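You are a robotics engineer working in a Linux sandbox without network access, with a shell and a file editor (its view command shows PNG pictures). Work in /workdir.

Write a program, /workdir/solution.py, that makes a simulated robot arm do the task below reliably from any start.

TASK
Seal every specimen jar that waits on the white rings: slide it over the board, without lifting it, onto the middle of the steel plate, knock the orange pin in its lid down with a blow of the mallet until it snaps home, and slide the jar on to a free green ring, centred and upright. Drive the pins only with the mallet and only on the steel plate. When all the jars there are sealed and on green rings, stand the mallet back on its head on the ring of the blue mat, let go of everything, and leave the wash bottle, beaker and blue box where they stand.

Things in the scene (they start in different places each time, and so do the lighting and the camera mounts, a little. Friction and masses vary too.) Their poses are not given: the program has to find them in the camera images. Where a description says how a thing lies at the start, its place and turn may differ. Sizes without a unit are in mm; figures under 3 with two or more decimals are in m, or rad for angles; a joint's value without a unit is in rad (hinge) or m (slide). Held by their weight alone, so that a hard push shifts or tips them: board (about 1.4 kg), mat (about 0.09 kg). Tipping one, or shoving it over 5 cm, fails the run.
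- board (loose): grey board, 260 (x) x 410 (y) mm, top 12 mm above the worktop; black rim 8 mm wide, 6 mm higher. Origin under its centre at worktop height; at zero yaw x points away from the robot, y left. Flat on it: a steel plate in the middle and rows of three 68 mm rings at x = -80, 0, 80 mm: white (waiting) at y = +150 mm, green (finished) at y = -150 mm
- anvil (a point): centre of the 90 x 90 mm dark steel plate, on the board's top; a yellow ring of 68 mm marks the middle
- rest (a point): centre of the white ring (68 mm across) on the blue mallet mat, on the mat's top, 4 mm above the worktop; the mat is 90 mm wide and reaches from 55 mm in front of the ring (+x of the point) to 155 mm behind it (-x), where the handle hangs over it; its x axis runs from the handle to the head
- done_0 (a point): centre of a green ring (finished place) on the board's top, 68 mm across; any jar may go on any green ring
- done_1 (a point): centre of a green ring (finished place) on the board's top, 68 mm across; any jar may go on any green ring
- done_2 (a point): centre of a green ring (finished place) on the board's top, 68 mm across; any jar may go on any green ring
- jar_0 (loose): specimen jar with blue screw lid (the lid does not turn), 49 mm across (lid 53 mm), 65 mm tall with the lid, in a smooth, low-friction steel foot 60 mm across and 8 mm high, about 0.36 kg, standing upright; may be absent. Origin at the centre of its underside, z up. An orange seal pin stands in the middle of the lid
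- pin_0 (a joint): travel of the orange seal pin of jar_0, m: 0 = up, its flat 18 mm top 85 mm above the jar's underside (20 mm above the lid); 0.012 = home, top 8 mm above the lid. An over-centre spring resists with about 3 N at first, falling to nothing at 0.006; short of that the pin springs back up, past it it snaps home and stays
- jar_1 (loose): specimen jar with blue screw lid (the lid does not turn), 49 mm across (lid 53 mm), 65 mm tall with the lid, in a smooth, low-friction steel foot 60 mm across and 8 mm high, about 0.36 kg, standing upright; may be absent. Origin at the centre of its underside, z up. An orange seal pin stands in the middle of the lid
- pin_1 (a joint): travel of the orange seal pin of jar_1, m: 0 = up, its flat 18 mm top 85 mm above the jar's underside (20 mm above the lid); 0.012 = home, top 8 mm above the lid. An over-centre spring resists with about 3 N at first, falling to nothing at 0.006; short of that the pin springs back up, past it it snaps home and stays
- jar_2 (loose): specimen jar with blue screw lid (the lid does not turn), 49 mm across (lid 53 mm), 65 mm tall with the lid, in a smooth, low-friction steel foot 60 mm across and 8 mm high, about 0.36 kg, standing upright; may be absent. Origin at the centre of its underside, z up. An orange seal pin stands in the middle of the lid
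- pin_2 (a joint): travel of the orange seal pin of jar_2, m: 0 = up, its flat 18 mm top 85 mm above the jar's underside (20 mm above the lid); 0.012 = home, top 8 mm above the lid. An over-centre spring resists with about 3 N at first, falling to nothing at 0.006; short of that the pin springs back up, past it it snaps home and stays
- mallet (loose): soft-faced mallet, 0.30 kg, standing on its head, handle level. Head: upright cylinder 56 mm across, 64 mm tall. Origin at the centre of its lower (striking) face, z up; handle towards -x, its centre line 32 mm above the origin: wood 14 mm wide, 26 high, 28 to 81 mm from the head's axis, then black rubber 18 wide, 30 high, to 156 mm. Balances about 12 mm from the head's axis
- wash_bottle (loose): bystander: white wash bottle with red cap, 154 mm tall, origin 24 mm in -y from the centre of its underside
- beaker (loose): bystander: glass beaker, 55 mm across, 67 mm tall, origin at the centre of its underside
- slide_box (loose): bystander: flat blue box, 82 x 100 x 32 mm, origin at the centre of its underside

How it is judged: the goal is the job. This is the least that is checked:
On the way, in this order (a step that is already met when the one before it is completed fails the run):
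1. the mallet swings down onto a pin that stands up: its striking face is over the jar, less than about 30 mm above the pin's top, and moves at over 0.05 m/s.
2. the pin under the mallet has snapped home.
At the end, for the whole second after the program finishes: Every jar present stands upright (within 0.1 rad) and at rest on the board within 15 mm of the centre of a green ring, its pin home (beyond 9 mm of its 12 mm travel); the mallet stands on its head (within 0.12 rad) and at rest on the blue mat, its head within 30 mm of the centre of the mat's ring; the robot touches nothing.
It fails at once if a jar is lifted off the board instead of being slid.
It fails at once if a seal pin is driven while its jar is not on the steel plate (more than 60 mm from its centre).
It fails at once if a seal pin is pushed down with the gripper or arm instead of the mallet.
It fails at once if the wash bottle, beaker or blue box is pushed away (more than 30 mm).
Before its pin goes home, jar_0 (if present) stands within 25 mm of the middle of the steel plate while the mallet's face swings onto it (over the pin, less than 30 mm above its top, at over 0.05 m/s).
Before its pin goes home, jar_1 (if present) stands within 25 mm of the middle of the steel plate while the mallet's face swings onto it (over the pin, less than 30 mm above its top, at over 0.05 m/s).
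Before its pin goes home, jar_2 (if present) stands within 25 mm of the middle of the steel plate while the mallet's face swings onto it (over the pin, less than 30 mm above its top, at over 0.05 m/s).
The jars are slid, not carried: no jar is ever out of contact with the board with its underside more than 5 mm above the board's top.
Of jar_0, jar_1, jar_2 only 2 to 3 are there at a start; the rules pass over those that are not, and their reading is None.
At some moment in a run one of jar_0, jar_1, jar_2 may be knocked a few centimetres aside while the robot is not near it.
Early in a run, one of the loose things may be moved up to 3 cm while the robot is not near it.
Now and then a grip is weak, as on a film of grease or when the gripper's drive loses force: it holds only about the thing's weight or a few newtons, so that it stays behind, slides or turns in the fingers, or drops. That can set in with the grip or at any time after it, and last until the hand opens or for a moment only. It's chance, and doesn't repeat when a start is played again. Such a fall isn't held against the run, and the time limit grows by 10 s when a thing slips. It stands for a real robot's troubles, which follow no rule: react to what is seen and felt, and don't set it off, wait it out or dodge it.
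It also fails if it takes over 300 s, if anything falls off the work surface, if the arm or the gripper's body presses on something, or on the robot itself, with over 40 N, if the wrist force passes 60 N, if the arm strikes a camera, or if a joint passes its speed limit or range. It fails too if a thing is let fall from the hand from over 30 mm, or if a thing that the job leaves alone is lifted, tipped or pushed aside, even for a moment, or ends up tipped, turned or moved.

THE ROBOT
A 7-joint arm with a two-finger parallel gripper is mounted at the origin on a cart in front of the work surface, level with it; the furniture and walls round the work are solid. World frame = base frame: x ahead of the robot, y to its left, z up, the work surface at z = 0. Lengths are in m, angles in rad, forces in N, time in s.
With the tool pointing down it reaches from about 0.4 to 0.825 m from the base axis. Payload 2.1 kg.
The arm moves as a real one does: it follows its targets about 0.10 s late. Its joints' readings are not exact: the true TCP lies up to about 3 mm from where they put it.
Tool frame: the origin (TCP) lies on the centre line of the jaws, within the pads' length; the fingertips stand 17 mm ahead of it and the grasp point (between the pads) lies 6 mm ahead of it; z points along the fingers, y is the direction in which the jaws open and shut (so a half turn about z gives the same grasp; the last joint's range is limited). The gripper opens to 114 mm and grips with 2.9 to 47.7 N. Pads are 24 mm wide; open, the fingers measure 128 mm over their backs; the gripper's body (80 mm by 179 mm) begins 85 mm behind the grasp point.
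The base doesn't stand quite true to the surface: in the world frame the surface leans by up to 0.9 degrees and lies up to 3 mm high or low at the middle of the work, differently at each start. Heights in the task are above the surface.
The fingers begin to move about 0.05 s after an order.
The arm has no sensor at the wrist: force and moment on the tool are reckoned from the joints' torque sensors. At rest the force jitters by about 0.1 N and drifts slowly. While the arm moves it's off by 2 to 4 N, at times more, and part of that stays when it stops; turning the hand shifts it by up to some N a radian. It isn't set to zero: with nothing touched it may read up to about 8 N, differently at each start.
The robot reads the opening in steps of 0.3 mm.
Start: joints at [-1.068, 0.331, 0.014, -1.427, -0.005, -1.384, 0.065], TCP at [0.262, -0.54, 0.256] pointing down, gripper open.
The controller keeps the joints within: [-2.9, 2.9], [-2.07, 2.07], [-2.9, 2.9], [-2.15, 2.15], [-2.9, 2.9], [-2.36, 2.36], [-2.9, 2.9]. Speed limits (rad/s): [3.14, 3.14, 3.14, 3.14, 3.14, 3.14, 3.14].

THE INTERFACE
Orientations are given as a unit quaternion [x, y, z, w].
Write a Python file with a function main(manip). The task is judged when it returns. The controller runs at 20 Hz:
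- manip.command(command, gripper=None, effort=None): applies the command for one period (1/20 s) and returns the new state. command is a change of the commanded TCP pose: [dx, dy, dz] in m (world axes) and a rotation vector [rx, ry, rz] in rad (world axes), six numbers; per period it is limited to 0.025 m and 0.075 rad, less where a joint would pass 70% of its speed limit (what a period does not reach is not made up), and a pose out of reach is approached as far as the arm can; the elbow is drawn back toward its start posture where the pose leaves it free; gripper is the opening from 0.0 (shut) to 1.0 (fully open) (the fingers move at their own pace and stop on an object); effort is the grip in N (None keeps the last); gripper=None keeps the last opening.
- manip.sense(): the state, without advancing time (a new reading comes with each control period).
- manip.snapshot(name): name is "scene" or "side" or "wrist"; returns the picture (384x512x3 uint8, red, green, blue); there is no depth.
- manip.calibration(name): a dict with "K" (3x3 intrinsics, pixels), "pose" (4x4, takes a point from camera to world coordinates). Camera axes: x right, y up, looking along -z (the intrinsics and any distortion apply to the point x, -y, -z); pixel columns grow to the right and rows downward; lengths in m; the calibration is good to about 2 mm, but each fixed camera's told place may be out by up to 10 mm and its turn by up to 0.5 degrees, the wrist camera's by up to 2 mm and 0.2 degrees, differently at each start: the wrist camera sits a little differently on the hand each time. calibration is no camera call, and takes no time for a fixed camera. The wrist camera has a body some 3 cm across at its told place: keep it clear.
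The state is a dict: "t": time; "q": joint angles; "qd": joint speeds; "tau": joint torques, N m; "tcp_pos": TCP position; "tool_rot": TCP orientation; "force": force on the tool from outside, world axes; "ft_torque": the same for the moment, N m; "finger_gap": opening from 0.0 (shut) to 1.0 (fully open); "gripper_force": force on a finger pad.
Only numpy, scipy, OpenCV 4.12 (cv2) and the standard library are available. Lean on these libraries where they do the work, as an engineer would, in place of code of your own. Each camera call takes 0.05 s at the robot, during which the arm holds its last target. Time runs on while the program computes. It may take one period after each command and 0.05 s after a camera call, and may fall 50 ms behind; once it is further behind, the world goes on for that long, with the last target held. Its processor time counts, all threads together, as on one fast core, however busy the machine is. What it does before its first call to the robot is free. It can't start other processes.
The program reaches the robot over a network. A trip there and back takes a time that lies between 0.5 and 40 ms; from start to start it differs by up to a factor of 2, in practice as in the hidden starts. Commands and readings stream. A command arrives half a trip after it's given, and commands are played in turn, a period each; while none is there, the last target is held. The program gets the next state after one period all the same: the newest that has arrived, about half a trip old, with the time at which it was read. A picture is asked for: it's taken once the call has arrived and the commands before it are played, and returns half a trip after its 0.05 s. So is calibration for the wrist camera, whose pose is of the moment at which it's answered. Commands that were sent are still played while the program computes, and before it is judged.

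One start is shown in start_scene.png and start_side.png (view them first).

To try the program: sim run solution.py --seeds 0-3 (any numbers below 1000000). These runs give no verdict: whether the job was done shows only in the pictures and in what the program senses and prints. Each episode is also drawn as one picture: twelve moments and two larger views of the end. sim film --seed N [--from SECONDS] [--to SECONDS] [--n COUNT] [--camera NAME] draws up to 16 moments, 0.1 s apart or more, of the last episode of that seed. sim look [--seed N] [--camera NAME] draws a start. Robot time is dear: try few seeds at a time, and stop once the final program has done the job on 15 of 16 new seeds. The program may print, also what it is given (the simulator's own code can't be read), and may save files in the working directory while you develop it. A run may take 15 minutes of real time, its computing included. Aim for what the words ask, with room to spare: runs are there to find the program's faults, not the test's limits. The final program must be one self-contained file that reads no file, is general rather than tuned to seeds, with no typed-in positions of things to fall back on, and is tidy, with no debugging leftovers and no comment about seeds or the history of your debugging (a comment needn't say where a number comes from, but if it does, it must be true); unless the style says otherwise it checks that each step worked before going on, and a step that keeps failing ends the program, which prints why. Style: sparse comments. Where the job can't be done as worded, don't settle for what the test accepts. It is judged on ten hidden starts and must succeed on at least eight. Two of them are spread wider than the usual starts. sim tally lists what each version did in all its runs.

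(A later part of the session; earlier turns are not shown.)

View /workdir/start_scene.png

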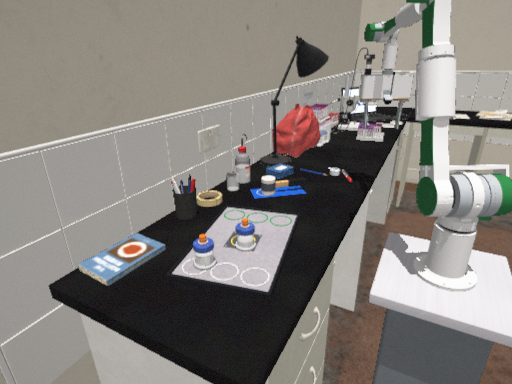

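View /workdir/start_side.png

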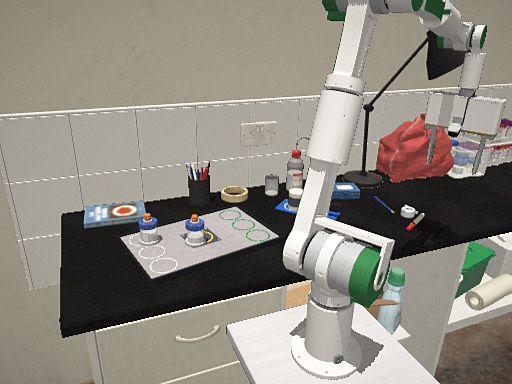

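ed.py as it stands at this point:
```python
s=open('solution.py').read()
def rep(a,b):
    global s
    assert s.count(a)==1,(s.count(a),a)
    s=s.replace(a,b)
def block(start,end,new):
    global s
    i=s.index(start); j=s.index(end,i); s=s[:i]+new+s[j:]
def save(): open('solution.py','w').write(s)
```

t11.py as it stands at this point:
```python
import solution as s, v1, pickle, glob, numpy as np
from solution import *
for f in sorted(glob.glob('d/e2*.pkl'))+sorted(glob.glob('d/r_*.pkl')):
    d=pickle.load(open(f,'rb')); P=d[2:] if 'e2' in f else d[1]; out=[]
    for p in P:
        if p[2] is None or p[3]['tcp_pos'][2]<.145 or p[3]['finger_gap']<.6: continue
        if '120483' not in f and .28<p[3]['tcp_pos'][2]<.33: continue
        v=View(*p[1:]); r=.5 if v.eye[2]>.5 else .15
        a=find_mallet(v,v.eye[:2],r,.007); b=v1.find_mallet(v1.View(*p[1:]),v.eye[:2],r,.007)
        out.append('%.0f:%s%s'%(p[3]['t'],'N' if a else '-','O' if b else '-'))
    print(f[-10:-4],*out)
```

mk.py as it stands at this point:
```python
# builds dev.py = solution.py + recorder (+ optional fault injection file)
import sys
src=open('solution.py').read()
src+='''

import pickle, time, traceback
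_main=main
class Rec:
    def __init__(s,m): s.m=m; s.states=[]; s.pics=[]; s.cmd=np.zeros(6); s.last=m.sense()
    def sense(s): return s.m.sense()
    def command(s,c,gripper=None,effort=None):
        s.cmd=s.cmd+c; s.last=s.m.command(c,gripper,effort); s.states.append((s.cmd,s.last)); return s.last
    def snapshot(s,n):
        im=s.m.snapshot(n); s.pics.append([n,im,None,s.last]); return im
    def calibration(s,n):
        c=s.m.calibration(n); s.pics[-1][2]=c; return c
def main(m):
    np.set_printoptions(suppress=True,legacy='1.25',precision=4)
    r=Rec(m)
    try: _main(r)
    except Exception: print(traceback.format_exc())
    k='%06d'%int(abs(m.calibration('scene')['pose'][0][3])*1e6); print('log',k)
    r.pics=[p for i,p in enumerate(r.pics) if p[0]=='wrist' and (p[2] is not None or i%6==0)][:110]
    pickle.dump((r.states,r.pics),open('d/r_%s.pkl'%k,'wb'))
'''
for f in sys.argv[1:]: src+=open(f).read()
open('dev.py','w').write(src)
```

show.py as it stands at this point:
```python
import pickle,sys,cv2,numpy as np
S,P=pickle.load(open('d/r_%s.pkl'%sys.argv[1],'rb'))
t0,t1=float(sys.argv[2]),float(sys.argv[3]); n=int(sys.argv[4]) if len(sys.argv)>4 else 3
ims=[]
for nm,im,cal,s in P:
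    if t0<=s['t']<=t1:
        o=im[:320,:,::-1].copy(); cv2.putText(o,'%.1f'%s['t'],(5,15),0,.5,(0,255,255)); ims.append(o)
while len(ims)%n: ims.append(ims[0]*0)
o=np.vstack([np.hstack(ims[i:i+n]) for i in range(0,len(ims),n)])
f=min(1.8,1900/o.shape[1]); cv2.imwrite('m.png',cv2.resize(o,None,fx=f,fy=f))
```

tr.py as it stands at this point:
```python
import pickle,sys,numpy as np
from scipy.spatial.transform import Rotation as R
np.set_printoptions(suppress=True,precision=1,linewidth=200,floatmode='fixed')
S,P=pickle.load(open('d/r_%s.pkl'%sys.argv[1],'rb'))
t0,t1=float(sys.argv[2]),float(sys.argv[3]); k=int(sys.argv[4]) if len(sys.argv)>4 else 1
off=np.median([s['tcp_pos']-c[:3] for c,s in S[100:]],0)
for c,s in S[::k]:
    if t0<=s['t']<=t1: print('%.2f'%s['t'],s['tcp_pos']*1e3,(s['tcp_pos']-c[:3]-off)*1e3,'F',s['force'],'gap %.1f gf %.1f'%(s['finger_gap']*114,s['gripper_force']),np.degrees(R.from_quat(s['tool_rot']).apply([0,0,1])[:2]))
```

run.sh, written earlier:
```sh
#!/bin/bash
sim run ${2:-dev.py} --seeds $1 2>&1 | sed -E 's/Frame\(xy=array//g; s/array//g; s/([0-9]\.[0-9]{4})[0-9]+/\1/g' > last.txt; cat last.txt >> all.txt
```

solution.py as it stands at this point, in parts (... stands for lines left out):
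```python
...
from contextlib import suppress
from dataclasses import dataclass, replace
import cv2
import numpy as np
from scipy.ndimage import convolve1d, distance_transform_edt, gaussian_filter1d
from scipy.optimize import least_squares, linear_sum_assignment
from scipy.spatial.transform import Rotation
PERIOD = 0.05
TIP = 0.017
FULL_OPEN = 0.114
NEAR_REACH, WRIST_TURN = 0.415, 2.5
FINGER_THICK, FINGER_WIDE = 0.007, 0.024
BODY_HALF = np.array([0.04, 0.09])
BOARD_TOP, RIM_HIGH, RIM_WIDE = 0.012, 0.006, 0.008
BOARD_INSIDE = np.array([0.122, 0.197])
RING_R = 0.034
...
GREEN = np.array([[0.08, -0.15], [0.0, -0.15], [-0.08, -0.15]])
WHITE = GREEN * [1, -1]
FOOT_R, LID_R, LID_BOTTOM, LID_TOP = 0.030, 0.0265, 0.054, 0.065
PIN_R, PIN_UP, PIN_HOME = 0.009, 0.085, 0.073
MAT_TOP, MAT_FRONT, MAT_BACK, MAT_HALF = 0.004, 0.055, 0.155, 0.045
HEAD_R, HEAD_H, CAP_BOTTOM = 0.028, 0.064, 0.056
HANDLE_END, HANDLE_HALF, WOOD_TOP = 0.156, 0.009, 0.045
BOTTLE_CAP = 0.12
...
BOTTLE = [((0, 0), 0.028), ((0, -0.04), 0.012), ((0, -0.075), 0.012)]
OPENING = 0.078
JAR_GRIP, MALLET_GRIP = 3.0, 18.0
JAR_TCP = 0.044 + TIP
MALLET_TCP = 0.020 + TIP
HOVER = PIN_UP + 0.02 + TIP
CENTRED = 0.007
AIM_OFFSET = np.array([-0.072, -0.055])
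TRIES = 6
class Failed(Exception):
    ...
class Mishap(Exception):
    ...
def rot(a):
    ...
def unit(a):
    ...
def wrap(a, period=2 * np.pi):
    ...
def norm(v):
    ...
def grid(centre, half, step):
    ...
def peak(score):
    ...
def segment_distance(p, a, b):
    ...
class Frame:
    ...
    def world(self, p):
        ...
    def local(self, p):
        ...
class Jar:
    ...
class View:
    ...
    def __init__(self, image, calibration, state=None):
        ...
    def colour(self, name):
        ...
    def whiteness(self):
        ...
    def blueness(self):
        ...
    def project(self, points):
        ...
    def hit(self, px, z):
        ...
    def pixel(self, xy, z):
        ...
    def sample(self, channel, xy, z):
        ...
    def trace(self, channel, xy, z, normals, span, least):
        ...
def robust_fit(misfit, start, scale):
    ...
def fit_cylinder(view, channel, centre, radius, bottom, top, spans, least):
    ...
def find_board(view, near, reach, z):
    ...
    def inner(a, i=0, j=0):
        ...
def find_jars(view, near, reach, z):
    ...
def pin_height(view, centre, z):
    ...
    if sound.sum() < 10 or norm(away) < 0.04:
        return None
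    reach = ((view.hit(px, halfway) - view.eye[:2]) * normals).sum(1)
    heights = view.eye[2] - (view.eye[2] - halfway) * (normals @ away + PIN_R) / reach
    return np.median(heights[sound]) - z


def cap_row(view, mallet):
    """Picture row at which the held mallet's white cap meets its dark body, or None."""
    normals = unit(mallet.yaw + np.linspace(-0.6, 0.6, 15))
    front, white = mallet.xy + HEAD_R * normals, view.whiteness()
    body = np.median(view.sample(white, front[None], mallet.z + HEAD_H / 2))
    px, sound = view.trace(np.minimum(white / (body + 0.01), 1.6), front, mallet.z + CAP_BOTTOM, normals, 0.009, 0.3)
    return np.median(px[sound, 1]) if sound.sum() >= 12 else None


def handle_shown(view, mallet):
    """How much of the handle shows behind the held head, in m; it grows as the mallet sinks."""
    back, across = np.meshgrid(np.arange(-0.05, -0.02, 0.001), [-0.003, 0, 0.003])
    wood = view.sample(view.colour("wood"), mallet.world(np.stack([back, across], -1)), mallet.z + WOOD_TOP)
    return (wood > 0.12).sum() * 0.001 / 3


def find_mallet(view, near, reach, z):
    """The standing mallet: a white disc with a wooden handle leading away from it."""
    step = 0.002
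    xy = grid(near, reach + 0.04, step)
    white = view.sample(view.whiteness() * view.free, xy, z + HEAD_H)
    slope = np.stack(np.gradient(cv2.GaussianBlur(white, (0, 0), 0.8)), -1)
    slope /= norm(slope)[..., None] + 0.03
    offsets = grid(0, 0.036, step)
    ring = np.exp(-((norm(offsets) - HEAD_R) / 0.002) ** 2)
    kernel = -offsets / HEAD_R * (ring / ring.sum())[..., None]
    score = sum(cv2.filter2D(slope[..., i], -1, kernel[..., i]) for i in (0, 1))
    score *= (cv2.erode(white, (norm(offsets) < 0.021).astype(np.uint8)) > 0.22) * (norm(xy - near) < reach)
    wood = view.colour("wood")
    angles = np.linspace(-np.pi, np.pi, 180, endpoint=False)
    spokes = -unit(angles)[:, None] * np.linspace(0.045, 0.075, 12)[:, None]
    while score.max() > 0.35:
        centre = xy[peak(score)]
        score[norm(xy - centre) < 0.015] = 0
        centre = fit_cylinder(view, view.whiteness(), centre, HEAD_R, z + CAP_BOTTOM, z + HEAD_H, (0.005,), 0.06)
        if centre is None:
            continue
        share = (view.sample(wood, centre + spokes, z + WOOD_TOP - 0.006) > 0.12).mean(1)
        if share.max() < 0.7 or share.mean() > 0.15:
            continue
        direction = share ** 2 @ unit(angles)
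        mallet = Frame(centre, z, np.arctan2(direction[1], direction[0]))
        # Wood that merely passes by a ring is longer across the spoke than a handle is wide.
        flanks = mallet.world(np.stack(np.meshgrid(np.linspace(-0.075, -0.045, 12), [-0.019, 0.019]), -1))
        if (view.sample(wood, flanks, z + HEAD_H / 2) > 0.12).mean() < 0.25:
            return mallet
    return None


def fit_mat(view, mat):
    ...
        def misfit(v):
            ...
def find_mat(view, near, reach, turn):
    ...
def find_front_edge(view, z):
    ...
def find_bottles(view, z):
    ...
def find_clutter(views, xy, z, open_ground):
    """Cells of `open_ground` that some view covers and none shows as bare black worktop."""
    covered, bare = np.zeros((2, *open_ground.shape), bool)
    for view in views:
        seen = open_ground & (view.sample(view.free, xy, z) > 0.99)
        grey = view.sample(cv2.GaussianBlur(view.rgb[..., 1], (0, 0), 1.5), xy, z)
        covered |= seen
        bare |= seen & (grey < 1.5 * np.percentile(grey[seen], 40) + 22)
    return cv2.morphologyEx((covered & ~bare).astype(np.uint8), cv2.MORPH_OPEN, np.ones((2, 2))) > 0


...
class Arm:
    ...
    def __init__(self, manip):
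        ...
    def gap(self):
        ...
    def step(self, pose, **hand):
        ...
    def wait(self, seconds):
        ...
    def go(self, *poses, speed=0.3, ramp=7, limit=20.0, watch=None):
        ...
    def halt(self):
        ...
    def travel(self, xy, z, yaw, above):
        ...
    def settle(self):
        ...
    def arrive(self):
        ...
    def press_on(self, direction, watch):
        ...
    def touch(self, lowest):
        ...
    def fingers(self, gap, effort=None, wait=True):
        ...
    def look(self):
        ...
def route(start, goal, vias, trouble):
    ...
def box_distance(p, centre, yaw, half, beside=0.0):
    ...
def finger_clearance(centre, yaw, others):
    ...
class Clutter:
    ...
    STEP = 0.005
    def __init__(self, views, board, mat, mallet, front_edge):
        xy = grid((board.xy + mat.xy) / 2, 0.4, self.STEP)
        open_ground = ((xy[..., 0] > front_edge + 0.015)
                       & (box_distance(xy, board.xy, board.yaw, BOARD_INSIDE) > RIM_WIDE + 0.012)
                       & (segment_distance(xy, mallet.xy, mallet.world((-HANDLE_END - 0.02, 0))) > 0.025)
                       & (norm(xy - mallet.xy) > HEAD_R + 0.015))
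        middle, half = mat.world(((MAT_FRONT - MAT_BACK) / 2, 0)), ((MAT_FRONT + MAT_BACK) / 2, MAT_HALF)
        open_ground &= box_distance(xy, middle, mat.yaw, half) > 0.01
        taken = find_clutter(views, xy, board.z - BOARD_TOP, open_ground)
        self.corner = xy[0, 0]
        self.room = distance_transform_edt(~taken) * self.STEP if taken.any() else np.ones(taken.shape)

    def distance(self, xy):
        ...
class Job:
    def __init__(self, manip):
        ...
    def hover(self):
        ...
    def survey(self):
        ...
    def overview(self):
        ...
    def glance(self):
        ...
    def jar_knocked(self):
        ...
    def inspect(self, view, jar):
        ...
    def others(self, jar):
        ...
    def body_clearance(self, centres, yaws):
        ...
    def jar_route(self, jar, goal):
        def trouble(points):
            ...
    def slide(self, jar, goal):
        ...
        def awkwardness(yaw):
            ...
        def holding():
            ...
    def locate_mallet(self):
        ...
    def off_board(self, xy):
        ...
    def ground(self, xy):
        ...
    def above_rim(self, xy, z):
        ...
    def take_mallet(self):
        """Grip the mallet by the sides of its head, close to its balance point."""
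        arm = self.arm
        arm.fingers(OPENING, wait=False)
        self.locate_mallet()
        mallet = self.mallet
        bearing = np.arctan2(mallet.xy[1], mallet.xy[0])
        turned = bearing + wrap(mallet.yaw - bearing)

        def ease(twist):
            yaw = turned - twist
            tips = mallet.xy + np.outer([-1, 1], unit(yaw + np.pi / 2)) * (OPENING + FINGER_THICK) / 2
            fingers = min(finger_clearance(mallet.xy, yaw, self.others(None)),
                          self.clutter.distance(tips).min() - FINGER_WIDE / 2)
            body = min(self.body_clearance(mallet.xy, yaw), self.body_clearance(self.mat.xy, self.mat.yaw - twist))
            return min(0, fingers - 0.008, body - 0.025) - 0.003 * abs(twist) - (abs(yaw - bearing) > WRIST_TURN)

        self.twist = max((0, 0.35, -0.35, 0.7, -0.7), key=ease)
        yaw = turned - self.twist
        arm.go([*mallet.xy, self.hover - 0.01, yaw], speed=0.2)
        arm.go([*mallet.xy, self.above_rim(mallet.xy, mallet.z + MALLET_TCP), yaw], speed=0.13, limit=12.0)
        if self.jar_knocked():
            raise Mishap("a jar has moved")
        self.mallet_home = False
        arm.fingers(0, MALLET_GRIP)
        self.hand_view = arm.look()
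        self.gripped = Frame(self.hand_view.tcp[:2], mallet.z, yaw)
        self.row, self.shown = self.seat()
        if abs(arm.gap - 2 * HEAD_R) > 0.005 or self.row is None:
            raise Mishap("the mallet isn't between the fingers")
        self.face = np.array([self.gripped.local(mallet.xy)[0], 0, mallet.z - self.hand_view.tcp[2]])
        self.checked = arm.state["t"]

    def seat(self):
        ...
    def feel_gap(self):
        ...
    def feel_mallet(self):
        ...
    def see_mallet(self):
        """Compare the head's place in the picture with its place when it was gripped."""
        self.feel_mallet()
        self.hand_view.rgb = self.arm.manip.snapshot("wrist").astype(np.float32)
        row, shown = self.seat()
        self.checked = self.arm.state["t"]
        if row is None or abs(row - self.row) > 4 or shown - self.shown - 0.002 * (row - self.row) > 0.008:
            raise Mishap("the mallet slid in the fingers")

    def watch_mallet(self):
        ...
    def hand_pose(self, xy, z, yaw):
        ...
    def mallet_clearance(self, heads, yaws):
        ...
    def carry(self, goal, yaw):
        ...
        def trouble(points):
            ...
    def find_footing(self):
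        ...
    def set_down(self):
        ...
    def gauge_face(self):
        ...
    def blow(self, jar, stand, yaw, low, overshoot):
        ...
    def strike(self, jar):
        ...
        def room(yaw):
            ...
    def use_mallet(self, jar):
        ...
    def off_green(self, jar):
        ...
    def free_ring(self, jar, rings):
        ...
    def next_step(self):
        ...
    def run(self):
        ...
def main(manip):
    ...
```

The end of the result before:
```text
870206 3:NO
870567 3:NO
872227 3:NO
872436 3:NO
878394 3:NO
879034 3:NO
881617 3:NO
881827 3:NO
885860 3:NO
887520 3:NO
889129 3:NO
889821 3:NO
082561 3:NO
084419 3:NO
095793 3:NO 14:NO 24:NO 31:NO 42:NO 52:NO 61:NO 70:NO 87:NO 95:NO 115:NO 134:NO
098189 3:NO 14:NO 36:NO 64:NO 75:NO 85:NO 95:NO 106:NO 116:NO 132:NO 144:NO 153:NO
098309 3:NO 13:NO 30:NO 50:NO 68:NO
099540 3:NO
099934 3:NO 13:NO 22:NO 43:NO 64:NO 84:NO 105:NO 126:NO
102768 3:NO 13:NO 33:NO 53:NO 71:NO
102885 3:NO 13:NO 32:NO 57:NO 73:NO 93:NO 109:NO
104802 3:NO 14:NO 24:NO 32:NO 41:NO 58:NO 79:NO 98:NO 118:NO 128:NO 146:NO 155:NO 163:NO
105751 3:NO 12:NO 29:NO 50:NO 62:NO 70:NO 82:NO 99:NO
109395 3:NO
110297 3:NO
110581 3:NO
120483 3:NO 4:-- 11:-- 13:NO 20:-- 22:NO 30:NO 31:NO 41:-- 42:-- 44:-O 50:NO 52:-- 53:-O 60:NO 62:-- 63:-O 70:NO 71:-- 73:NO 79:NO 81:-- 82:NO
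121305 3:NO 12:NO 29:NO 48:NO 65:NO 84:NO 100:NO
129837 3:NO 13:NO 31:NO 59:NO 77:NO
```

```bash
cd /workdir; cat > t12.py <<'E'
import pickle, glob, numpy as np
from solution import *
for f in sorted(glob.glob('d/r_*.pkl')):
    P=pickle.load(open(f,'rb'))[1]; out=[]
    for p in P:
        if p[2] is None or p[3]['tcp_pos'][2]<.145 or p[3]['finger_gap']<.6: continue
        if '120483' not in f and .28<p[3]['tcp_pos'][2]<.33: continue
        v=View(*p[1:]); r=.5 if v.eye[2]>.5 else .15
        m=find_mallet(v,v.eye[:2],r,.007)
        if not m: continue
        C=unit(np.linspace(0,6.28,64))[:,None]*np.linspace(0,.030,16)[:,None]
        g=(v.sample(v.colour('green'),m.xy+C,m.z+HEAD_H).max(1)>.12).mean()
        rub=m.world(np.stack([np.linspace(-.14,-.095,10),np.zeros(10)],-1))[None]
        out.append('%.0f:g%.2f,r%.2f'%(p[3]['t'],g,np.median(v.sample(v.whiteness(),rub,m.z+.04))))
    if len(out)>1: print(f[-10:-4],*out)
E
python3 t12.py
```

```text
095793 3:g0.00,r0.12 14:g0.00,r0.25 24:g0.00,r0.15 31:g0.00,r0.25 42:g0.00,r0.25 52:g0.00,r0.16 61:g0.00,r0.15 70:g0.11,r0.22 87:g0.11,r0.23 95:g0.00,r0.16 115:g0.00,r0.25 134:g0.00,r0.25
098189 3:g0.00,r0.24 14:g0.00,r0.26 36:g0.00,r0.26 64:g0.00,r0.26 75:g0.00,r0.25 85:g0.08,r0.24 95:g0.00,r0.21 106:g0.00,r0.25 116:g0.00,r0.26 132:g0.00,r0.21 144:g0.39,r0.24 153:g0.00,r0.26
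098309 3:g0.00,r0.25 13:g0.00,r0.23 30:g0.00,r0.22 50:g0.00,r0.20 68:g0.00,r0.19
099934 3:g0.00,r0.26 13:g0.00,r0.29 22:g0.00,r0.29 43:g0.00,r0.17 64:g0.00,r0.17 84:g0.00,r0.17 105:g0.00,r0.18 126:g0.00,r0.18
102768 3:g0.00,r0.28 13:g0.00,r0.32 33:g0.00,r0.31 53:g0.00,r0.32 71:g0.00,r0.31
102885 3:g0.00,r0.17 13:g0.00,r0.33 32:g0.00,r0.40 57:g0.00,r0.41 73:g0.00,r0.41 93:g0.00,r0.40 109:g0.00,r0.40
104802 3:g0.00,r0.27 14:g0.00,r0.22 24:g0.00,r0.20 32:g0.00,r0.21 41:g0.09,r0.21 58:g0.00,r0.22 79:g0.00,r0.22 98:g0.00,r0.22 118:g0.00,r0.24 128:g0.00,r0.22 146:g0.02,r0.21 155:g0.03,r0.20 163:g0.00,r0.23
105751 3:g0.00,r0.23 12:g0.00,r0.28 29:g0.00,r0.21 50:g0.00,r0.27 62:g0.00,r0.23 70:g0.00,r0.18 82:g0.00,r0.27 99:g0.00,r0.25
120483 3:g0.00,r0.27 13:g0.00,r0.54 22:g0.00,r0.46 30:g0.02,r0.27 31:g0.08,r0.26 50:g0.75,r0.25 60:g0.75,r0.25 70:g0.75,r0.25 73:g0.00,r0.00 79:g0.75,r0.25 82:g0.00,r0.00
121305 3:g0.00,r0.23 12:g0.00,r0.23 29:g0.00,r0.22 48:g0.00,r0.23 65:g0.00,r0.22 84:g0.00,r0.22 100:g0.00,r0.23
129837 3:g0.00,r0.30 13:g0.00,r0.27 31:g0.00,r0.28 59:g0.00,r0.30 77:g0.00,r0.28
```

```bash
cd /workdir; python3 - <<'E'
from ed import *
rep('''        if share.max() < 0.7 or share.mean() > 0.15:
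''','''        ringed = (view.sample(green, centre + spokes * 0.4, z + HEAD_H).max(1) > 0.12).mean() > 0.6
        if share.max() < 0.7 or share.mean() > 0.15 or ringed:
''')
rep('''    wood = view.colour("wood")
    angles''','''    wood, green = view.colour("wood"), view.colour("green")
    angles''')
rep("        # Wood that merely passes by a ring is longer across the spoke than a handle is wide.\n","        # A handle that leads away from this disc has no wood to either side of it.\n")
save()
E
python3 t11.py | tail -4; awk 'length>120' solution.py; grep -n "DBG\|seed" solution.py; ./run.sh 300-303 solution.py; grep -v drawn last.txt
```

```text
110581 3:NO
120483 3:NO 4:-- 11:-- 13:NO 20:-- 22:NO 30:NO 31:NO 41:-- 42:-- 44:-O 50:-O 52:-- 53:-O 60:-O 62:-- 63:-O 70:-O 71:-- 73:NO 79:-O 81:-- 82:NO
121305 3:NO 12:NO 29:NO 48:NO 65:NO 84:NO 100:NO
129837 3:NO 13:NO 31:NO 59:NO 77:NO
seed 300: ran (81.76 s, 1.26 s of it while the program computed)
  peaks (forces smoothed over 0.04 s; joint_speed as a share of its limit): {'wrist_N': 11.32, 'joint_speed': 0.35}
  printed:
      4.4 s: slide to the plate
     11.1 s: strike
     33.8 s: slide to a green ring
     41.9 s: slide to the plate
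     49.9 s: strike
     72.6 s: slide to a green ring
    done: 2 jars sealed, all within 2 mm of a green ring's centre; mallet 2 mm from its ring's centre
seed 301: ran (63.3 s, 1.6 s of it while the program computed)
  peaks (forces smoothed over 0.04 s; joint_speed as a share of its limit): {'wrist_N': 7.27, 'joint_speed': 0.32}
  printed:
      4.4 s: slide to the plate
     12.5 s: strike
     17.8 s: the mallet isn't between the fingers
     20.7 s: strike
     26.0 s: the mallet isn't between the fingers
     28.9 s: strike
     34.2 s: the mallet isn't between the fingers
     37.1 s: strike
     42.5 s: the mallet isn't between the fingers
     45.4 s: strike
     50.7 s: the mallet isn't between the fingers
     53.6 s: strike
     58.9 s: the mallet isn't between the fingers
    gave up: 'strike' failed 6 times
seed 302: ran (135.8 s, 1.97 s of it while the program computed)
  peaks (forces smoothed over 0.04 s; joint_speed as a share of its limit): {'wrist_N': 12.38, 'joint_speed': 0.3}
  printed:
      4.7 s: slide to the plate
     15.6 s: strike
     43.5 s: slide to a green ring
     52.0 s: slide to the plate
     59.1 s: strike
     84.8 s: slide to a green ring
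     92.8 s: slide to the plate
    100.3 s: strike
    126.3 s: slide to a green ring
    done: 3 jars sealed, all within 2 mm of a green ring's centre; mallet 2 mm from its ring's centre
seed 303: ran (115.45 s, 1.53 s of it while the program computed)
  peaks (forces smoothed over 0.04 s; joint_speed as a share of its limit): {'wrist_N': 11.29, 'joint_speed': 0.34}
  printed:
      4.4 s: slide to the plate
     11.4 s: strike
     36.9 s: slide to a green ring
     45.0 s: slide to the plate
     52.8 s: strike
    the jar has left the middle of the plate
     74.1 s: slide to the plate
     81.2 s: strike
    106.5 s: slide to a green ring
    done: 2 jars sealed, all within 1 mm of a green ring's centre; mallet 1 mm from its ring's centre
4 run
```

```bash
cd /workdir; (echo "TRIES=1"; cat trace.py) > i.py; python3 mk.py i.py; ./run.sh 301; cat last.txt;  k=$(grep -o 'log [0-9]*' last.txt | cut -c5-); python3 show.py $k 12 19 3; python3 tr.py $k 17.2 17.9 2
```

View /workdir/m.png

```text
seed 301: ran (22.16 s, 0.78 s of it while the program computed)
  peaks (forces smoothed over 0.04 s; joint_speed as a share of its limit): {'wrist_N': 7.32, 'joint_speed': 0.32}
  printed:
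      4.4 s: slide to the plate
     12.4 s: strike
     17.8 s: the mallet isn't between the fingers
    gave up: 'strike' failed 1 times
    log 123471
seed 301 drawn, picture: /workdir/pics/film_55_301.png
1 run
17.23 [ 565.9 -442.8   45.7] [-0.3  0.1  3.9] F [-0.5 -0.9  1.1] gap 78.1 gf 0.0 [-0.0  0.1]
17.32 [ 565.9 -442.8   41.1] [-0.3  0.1  0.1] F [ 0.4 -0.6  2.5] gap 78.1 gf 0.0 [-0.0  0.1]
17.48 [ 566.2 -443.2   40.2] [ 0.0 -0.3 -0.8] F [ 0.9 -1.0  2.9] gap 74.9 gf 0.0 [-0.0  0.0]
17.58 [ 566.1 -443.1   39.5] [-0.1 -0.1 -1.5] F [ 1.3 -1.1  3.3] gap 63.2 gf 0.0 [-0.1  0.1]
17.68 [ 566.4 -442.8   39.1] [ 0.1  0.1 -1.9] F [ 0.4 -1.4  6.5] gap 56.0 gf 18.0 [-0.1  0.1]
17.78 [ 566.3 -442.8   39.1] [ 0.1  0.1 -1.9] F [ 0.5 -1.4  7.2] gap 56.0 gf 18.0 [-0.1  0.1]
```

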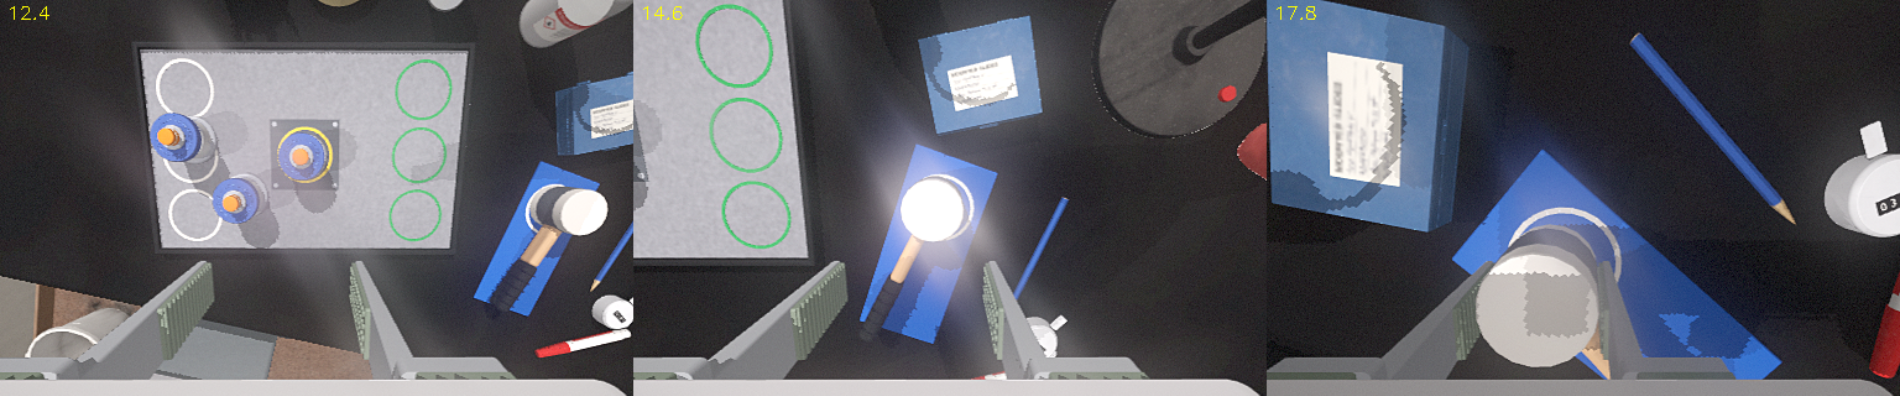

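```bash
cd /workdir; cat > t13.py <<'E'
import pickle, glob, numpy as np
from solution import *
np.set_printoptions(linewidth=250,suppress=True)
S,P=pickle.load(open('d/r_123471.pkl','rb'))
v0=View(*P[0][1:]); views=[View(*P[3][1:]),View(*P[4][1:])]
b=find_board(views[0],views[0].eye[:2],.2,.012); z=b.z-.012
m=find_mallet(views[1],views[1].eye[:2],.15,z+.004); mat=find_mat(views[1],m,.07,np.pi); print(m,mat,find_bottles(v0,z),find_bottles(views[1],z))
c=Clutter(views,b,mat,m,.28); xy=grid((0.55,-0.35),.3,.0013); ims=[]
for vv in views:
    o=np.dstack([vv.sample(vv.rgb[...,i],xy,z) for i in (2,1,0)]).astype(np.uint8); o[c.distance(xy)<0,2]=255; ims.append(o[::-1,::-1])
ims.append(cv2.resize(P[5][1][160:314,145:299,::-1],(463,463),interpolation=cv2.INTER_CUBIC))
cv2.imwrite('m.png',np.hstack(ims))
for f in sorted(glob.glob('d/r_*.pkl')):
    P=pickle.load(open(f,'rb'))[1]
    H=[p for p in P if p[3]['gripper_force']>8]
    if not H: continue
    v=View(*H[0][1:]); a=Rotation.from_quat(H[0][3]['tool_rot']).apply([1,0,0]); g=Frame(v.tcp[:2],v.tcp[2]-MALLET_TCP,np.arctan2(a[1],a[0]))
    u=v.pixel(g.world([[HEAD_R,0]]),g.z+.05)[0]; 
    print(f[4:10],u.round(), H[0][1][178:226:2,int(u[0])-3:int(u[0])+4].min(2).mean(1).astype(int), cap_row(v,g))
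E
python3 t13.py
```

View /workdir/m.png

```text
Frame(xy=array([ 0.56660941, -0.4430957 ]), z=np.float64(0.0018789464689833914), yaw=np.float64(-0.244346095279206)) Frame(xy=array([ 0.56047177, -0.44910406]), z=np.float64(0.003217774614068528), yaw=np.float64(-0.10046156885250421)) [] []
095793 [222. 198.] [ 74  65  70 160  84  70  70  72  72  69 139 162 161 159 177 248 246 243 244 228 219 210 210 210] 199.41996130570672
098189 [221. 198.] [ 37  38 121 154  48  57  59  59  59  56  94 149 147 147 150 210 241 245 246 246 246 246 246 246] 200.167137266024
098309 [221. 198.] [255 242 197  67  78  78  81  78  69 185 180 179 176 209 255 255 255 255 255 255 255 255 255 255] 197.33537749701532
099934 [222. 198.] [ 58  60  54 138 211  73  90  89  88  88  84 182 205 204 203 207 227 223 221 220 221 221 220 220] 201.41982353963994
102768 [222. 198.] [ 59  57  53 178 170  76  81  77  78  79  80 199 188 189 188 198 222 218 216 216 216 216 217 216] 200.486356734054
102885 [222. 198.] [ 62  62  62  55 197 207  83  93  93  95  97  94  91 194 200 199 199 199 206 219 215 212 212 210] 203.65768852347205
104802 [222. 198.] [ 70  70  75 123  69  65  68  71  72  73 135 130 131 135 166 222 221 211 224 222 221 221 221 221] 199.35618516679094
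105751 [221. 198.] [193 134 149 161  70  74  77  69  70  74 175 167 169 170 184 185 183 182 182 182 182 182 183 181] 198.24015500527574
120483 [222. 198.] [ 46  46 168 160  79  76  77  79  79  78 118 166 166 165 169 188 185 181 181 180 181 180 179 180] 199.01581070924126
121305 [221. 198.] [ 52  52  49 128  82  57  60  55  58  58 130 129 130 128 152 197 193 192 193 192 192 192 193 192] 199.2755581946143
123471 [222. 198.] [113 116 136 164 118 122 121 119 119 117 162 157 157 160 200 227 227 227 227 227 228 204 166 167] None
129837 [222. 198.] [101 102 102 147 181 100 109 109 112 110 118 190 186 186 188 236 255 255 255 255 255 255 255 255] 200.30996669259267
```

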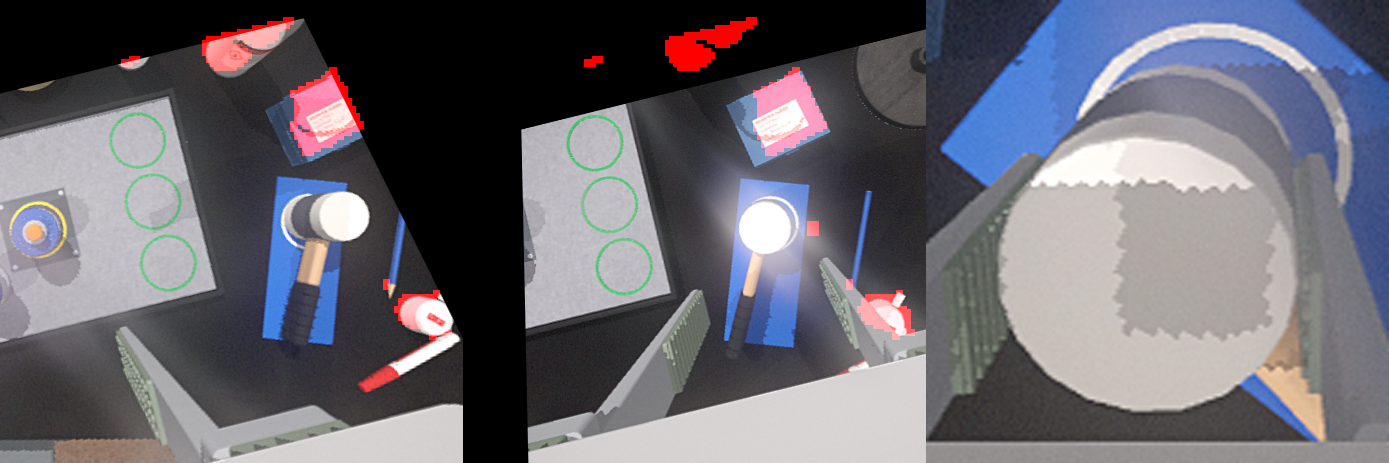

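```bash
cd /workdir; python3 - <<'E'
from ed import *
block("def cap_row","def handle_shown",'''def cap_row(view, mallet):
    """Picture row at which the held mallet's dark body gives way to its white cap; NaN if unclear."""
    front = mallet.xy + HEAD_R * unit(mallet.yaw + np.linspace(-0.6, 0.6, 15))
    white = cv2.blur(view.whiteness(), (3, 1))
    rows = []
    for column, row in view.pixel(front, mallet.z + 0.036).round().astype(int):
        down = white[row:row + 40, column]
        brighter = down > down[:3].mean() + 0.08
        if brighter.any():
            rows.append(row + brighter.argmax())
    return np.mean(np.sort(rows)[3:-3]) if len(rows) >= 11 else np.nan


''')
rep(" or self.row is None:",":")
block("        if row is None or abs(row",'''            raise Mishap("the mallet slid''','''        # Sinking shows more handle and moves the cap up the picture; a drooping handle moves the cap down.
        shift, more = np.nan_to_num(row - self.row), shown - self.shown
        if more - 0.002 * np.clip(shift, -2.5, 0) > 0.007 or (shift > 6 and shown < max(self.shown - 0.003, 0.001)):
''')
block("        grey = view.sample(cv2.GaussianBlur(view.rgb[..., 1]","\n\n# ------",'''        r, g, b = (view.sample(c, xy, z) for c in cv2.split(cv2.GaussianBlur(view.rgb, (0, 0), 1.5)))
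        covered |= seen
        bare |= seen & (g < 1.5 * np.percentile(g[seen], 40) + 22) & (g - r < 14)
    solid = cv2.morphologyEx((covered & ~bare).astype(np.uint8), cv2.MORPH_OPEN, np.ones((2, 2)))
    _, labels, stats, _ = cv2.connectedComponentsWithStats(solid)
    return (solid > 0) & (stats[labels, cv2.CC_STAT_AREA] >= 20)
''')
rep("r, g, b = (view.sample(c, xy, z) for c in cv2.split(cv2.GaussianBlur(view.rgb, (0, 0), 1.5)))","r, g = (view.sample(cv2.GaussianBlur(view.rgb[..., i], (0, 0), 1.5), xy, z) for i in (0, 1))")
rep("(norm(xy - mallet.xy) > HEAD_R + 0.015)","(norm(xy - mallet.xy) > HEAD_R + 0.025)")
save()
E
cat > t14.py <<'E'
from solution import *
import pickle,glob
ims=[]
for f in sorted(glob.glob('d/r_*.pkl')):
    S,P=pickle.load(open(f,'rb')); ref=None
    if len(P)<6: continue
    v0=View(*P[0][1:]); views=[View(*P[3][1:]),View(*P[4][1:])]
    b=find_board(views[0],views[0].eye[:2],.2,.012); z=b.z-.012
    m=find_mallet(views[1],views[1].eye[:2],.15,z+.004); mat=find_mat(views[1],m,.07,np.pi)
    c=Clutter(views,b,mat,m,.285); xy=grid((0.55,-0.3),.3,.0016); vv=views[1]
    o=np.dstack([vv.sample(vv.rgb[...,i],xy,z) for i in (2,1,0)]).astype(np.uint8); o[c.distance(xy)<0,2]=255; ims.append(o[::-1,::-1])
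    for n,im,cal,s in P:
        if s['gripper_force']<8: ref=None; continue
        if ref is None:
            if cal is None: continue
            ref=View(im,cal,s); a=Rotation.from_quat(s['tool_rot']).apply([1,0,0]); g=Frame(ref.tcp[:2],ref.tcp[2]-MALLET_TCP,np.arctan2(a[1],a[0])); r0=cap_row(ref,g); h0=handle_shown(ref,g)
            print('\n',f[4:10],'%.1f [%.1f %.0f]'%(s['t'],r0,h0*1e3),end=': '); continue
        ref.rgb=im.astype(np.float32)
        print('%.0f/%.0f'%(cap_row(ref,g)-r0,1e3*(handle_shown(ref,g)-h0)),end=' ')
while len(ims)%5: ims.append(ims[0]*0)
cv2.imwrite('m.png',np.vstack([np.hstack(ims[i:i+5]) for i in range(0,len(ims),5)]))
E
python3 t14.py
```

View /workdir/m.png

```text

 095793 16.2 [200.3 8]: -1/2 
 095793 25.6 [199.1 10]: 0/0 -1/0 
 095793 44.0 [201.0 7]: 0/0 0/1 
 095793 53.7 [199.2 11]: 
 095793 63.5 [199.4 10]: 0/0 
 095793 72.4 [200.6 9]: 0/0 0/0 0/0 0/0 0/0 0/0 
 095793 89.3 [200.6 9]: 0/0 4/0 
 095793 117.2 [200.7 7]: 0/0 0/0 0/0 0/0 0/0 0/0 0/0 0/0 
 098189 16.8 [200.6 0]: 0/0 0/0 0/0 0/0 0/0 0/0 0/0 0/0 0/0 0/0 
 098189 66.1 [201.9 0]: 0/0 0/0 
 098189 77.7 [199.2 4]: 
 098189 86.9 [200.2 3]: 0/0 0/0 0/0 
 098189 97.2 [199.6 2]: 0/0 -0/0 0/0 0/0 
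 098189 119.0 [201.7 0]: -0/0 -0/0 -0/0 0/0 0/0 
 098189 134.5 [199.2 3]: 0/0 0/0 0/0 
 098189 145.8 [198.6 4]: 0/0 0/-0 0/0 
 098309 14.8 [198.1 9]: 0/0 0/0 0/0 0/0 0/0 0/0 0/0 0/0 0/0 0/0 0/0 0/0 0/0 0/0 0/0 0/0 0/0 0/0 0/0 0/0 0/0 0/0 0/0 0/0 0/0 0/0 0/0 
 098309 52.5 [198.9 8]: 0/0 0/0 0/0 0/0 0/0 0/0 0/0 0/0 0/0 0/0 0/0 0/0 0/0 0/0 0/0 0/0 0/0 0/0 0/0 0/0 0/0 0/0 0/0 0/0 0/0 0/0 0/0 
 099934 25.1 [202.0 0]: 0/0 0/0 0/0 0/0 0/0 0/0 0/0 0/0 0/0 
 099934 66.0 [200.4 0]: 0/0 0/0 0/0 0/0 0/0 0/0 0/0 0/0 0/0 0/0 
 099934 107.2 [200.1 0]: 0/0 0/0 0/0 0/0 0/0 0/0 0/0 0/0 0/0 0/0 0/0 
 102768 16.8 [201.3 4]: 0/0 0/0 0/0 1/0 1/0 1/0 1/0 1/0 0/0 
 102768 55.5 [201.7 3]: 0/0 0/0 1/0 1/0 0/0 0/0 0/0 
 102885 15.1 [205.8 0]: 0/0 0/0 0/0 0/0 0/0 0/0 0/0 0/0 0/0 0/0 0/0 0/0 0/0 0/0 0/0 0/0 0/0 0/0 0/0 0/0 0/0 
 102885 59.0 [198.6 6]: 0/0 -0/0 0/0 0/0 -0/0 0/0 0/0 0/0 0/0 0/0 0/0 0/0 0/0 0/0 -0/0 0/0 0/0 
 102885 94.6 [206.1 0]: 0/0 0/0 0/0 0/0 0/0 0/0 0/0 0/0 0/0 0/0 0/0 0/0 0/0 0/0 0/0 0/0 0/0 0/0 
 104802 16.4 [200.0 7]: -0/0 
 104802 25.8 [197.8 11]: 0/-0 
 104802 34.0 [198.2 10]: 1/3 
 104802 43.0 [198.9 8]: -1/3 -1/3 -1/3 -1/2 -1/2 -1/2 -1/2 
 104802 80.9 [200.1 8]: 0/-0 0/-1 -1/5 -1/5 -1/5 -1/5 -1/5 -1/5 -1/4 
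 104802 120.0 [200.0 7]: 
 104802 130.1 [200.4 7]: 0/0 0/0 0/0 0/1 0/1 0/0 0/1 
 104802 147.7 [200.3 8]: 0/-1 
 104802 156.9 [199.7 9]: -0/0 0/0 -0/0 
 105751 14.6 [199.2 10]: 0/0 0/0 0/0 0/0 0/0 0/0 0/0 0/0 0/0 0/0 0/0 0/0 0/0 0/0 0/0 0/0 0/0 0/0 0/0 0/0 0/0 0/0 0/0 0/0 0/0 0/0 
 105751 52.0 [199.8 9]: 0/0 0/0 0/0 0/0 0/0 0/0 0/0 0/0 0/0 0/0 0/0 0/0 
 105751 64.0 [199.4 11]: 0/0 0/0 0/0 0/0 0/-0 0/-0 0/-0 0/-0 0/-0 
 105751 84.4 [200.2 8]: 0/0 0/0 0/0 0/0 0/0 0/0 0/0 0/0 0/0 0/0 0/0 0/0 0/0 0/0 0/0 0/0 0/0 0/0 0/0 0/0 0/0 0/0 0/0 0/0 0/0 0/0 
 120483 15.7 [200.6 0]: 0/0 
 120483 24.6 [200.0 0]: 
 120483 33.3 [202.3 0]: 0/0 1/0 -1/0 
 121305 14.5 [200.2 2]: 0/0 0/0 0/0 0/0 0/0 0/0 0/0 0/0 0/0 0/0 0/0 0/0 0/0 0/0 0/0 0/0 0/0 0/0 0/0 0/0 0/0 0/0 0/0 0/0 0/0 
 121305 50.3 [200.3 2]: 0/0 0/0 0/0 0/0 0/0 0/0 0/0 0/0 0/0 0/0 0/0 0/0 0/0 0/0 0/0 0/0 0/0 0/0 0/0 0/0 0/0 0/0 0/0 0/0 0/0 
 121305 85.8 [200.2 1]: 0/0 0/0 -0/0 0/0 0/0 0/0 0/0 0/0 0/0 0/0 0/0 0/0 0/0 0/0 0/0 0/0 0/0 0/0 0/0 0/0 0/0 0/0 0/0 0/0 0/0 
 123471 17.8 [199.7 0]: 
 129837 15.0 [201.3 8]: 0/0 0/-0 0/-1 0/-0 0/0 0/0 0/0 0/0 0/0 0/0 0/0 0/0 0/0 0/0 0/0 0/0 0/0 0/0 0/0 0/0 0/0 0/0 0/0 0/0 0/0 0/0 0/0 0/-1 0/-0 0/-1 0/0 
 129837 60.8 [201.3 8]: 0/0 0/0 0/0 0/0 0/0 0/0 0/0 0/0 0/0 0/0 0/0 0/0 0/0 0/0 0/0 0/0 0/0 0/0 0/0 0/0 0/0 0/0 0/0 0/0 0/0 0/0 0/0 0/-0 0/0 0/0 0/0
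```

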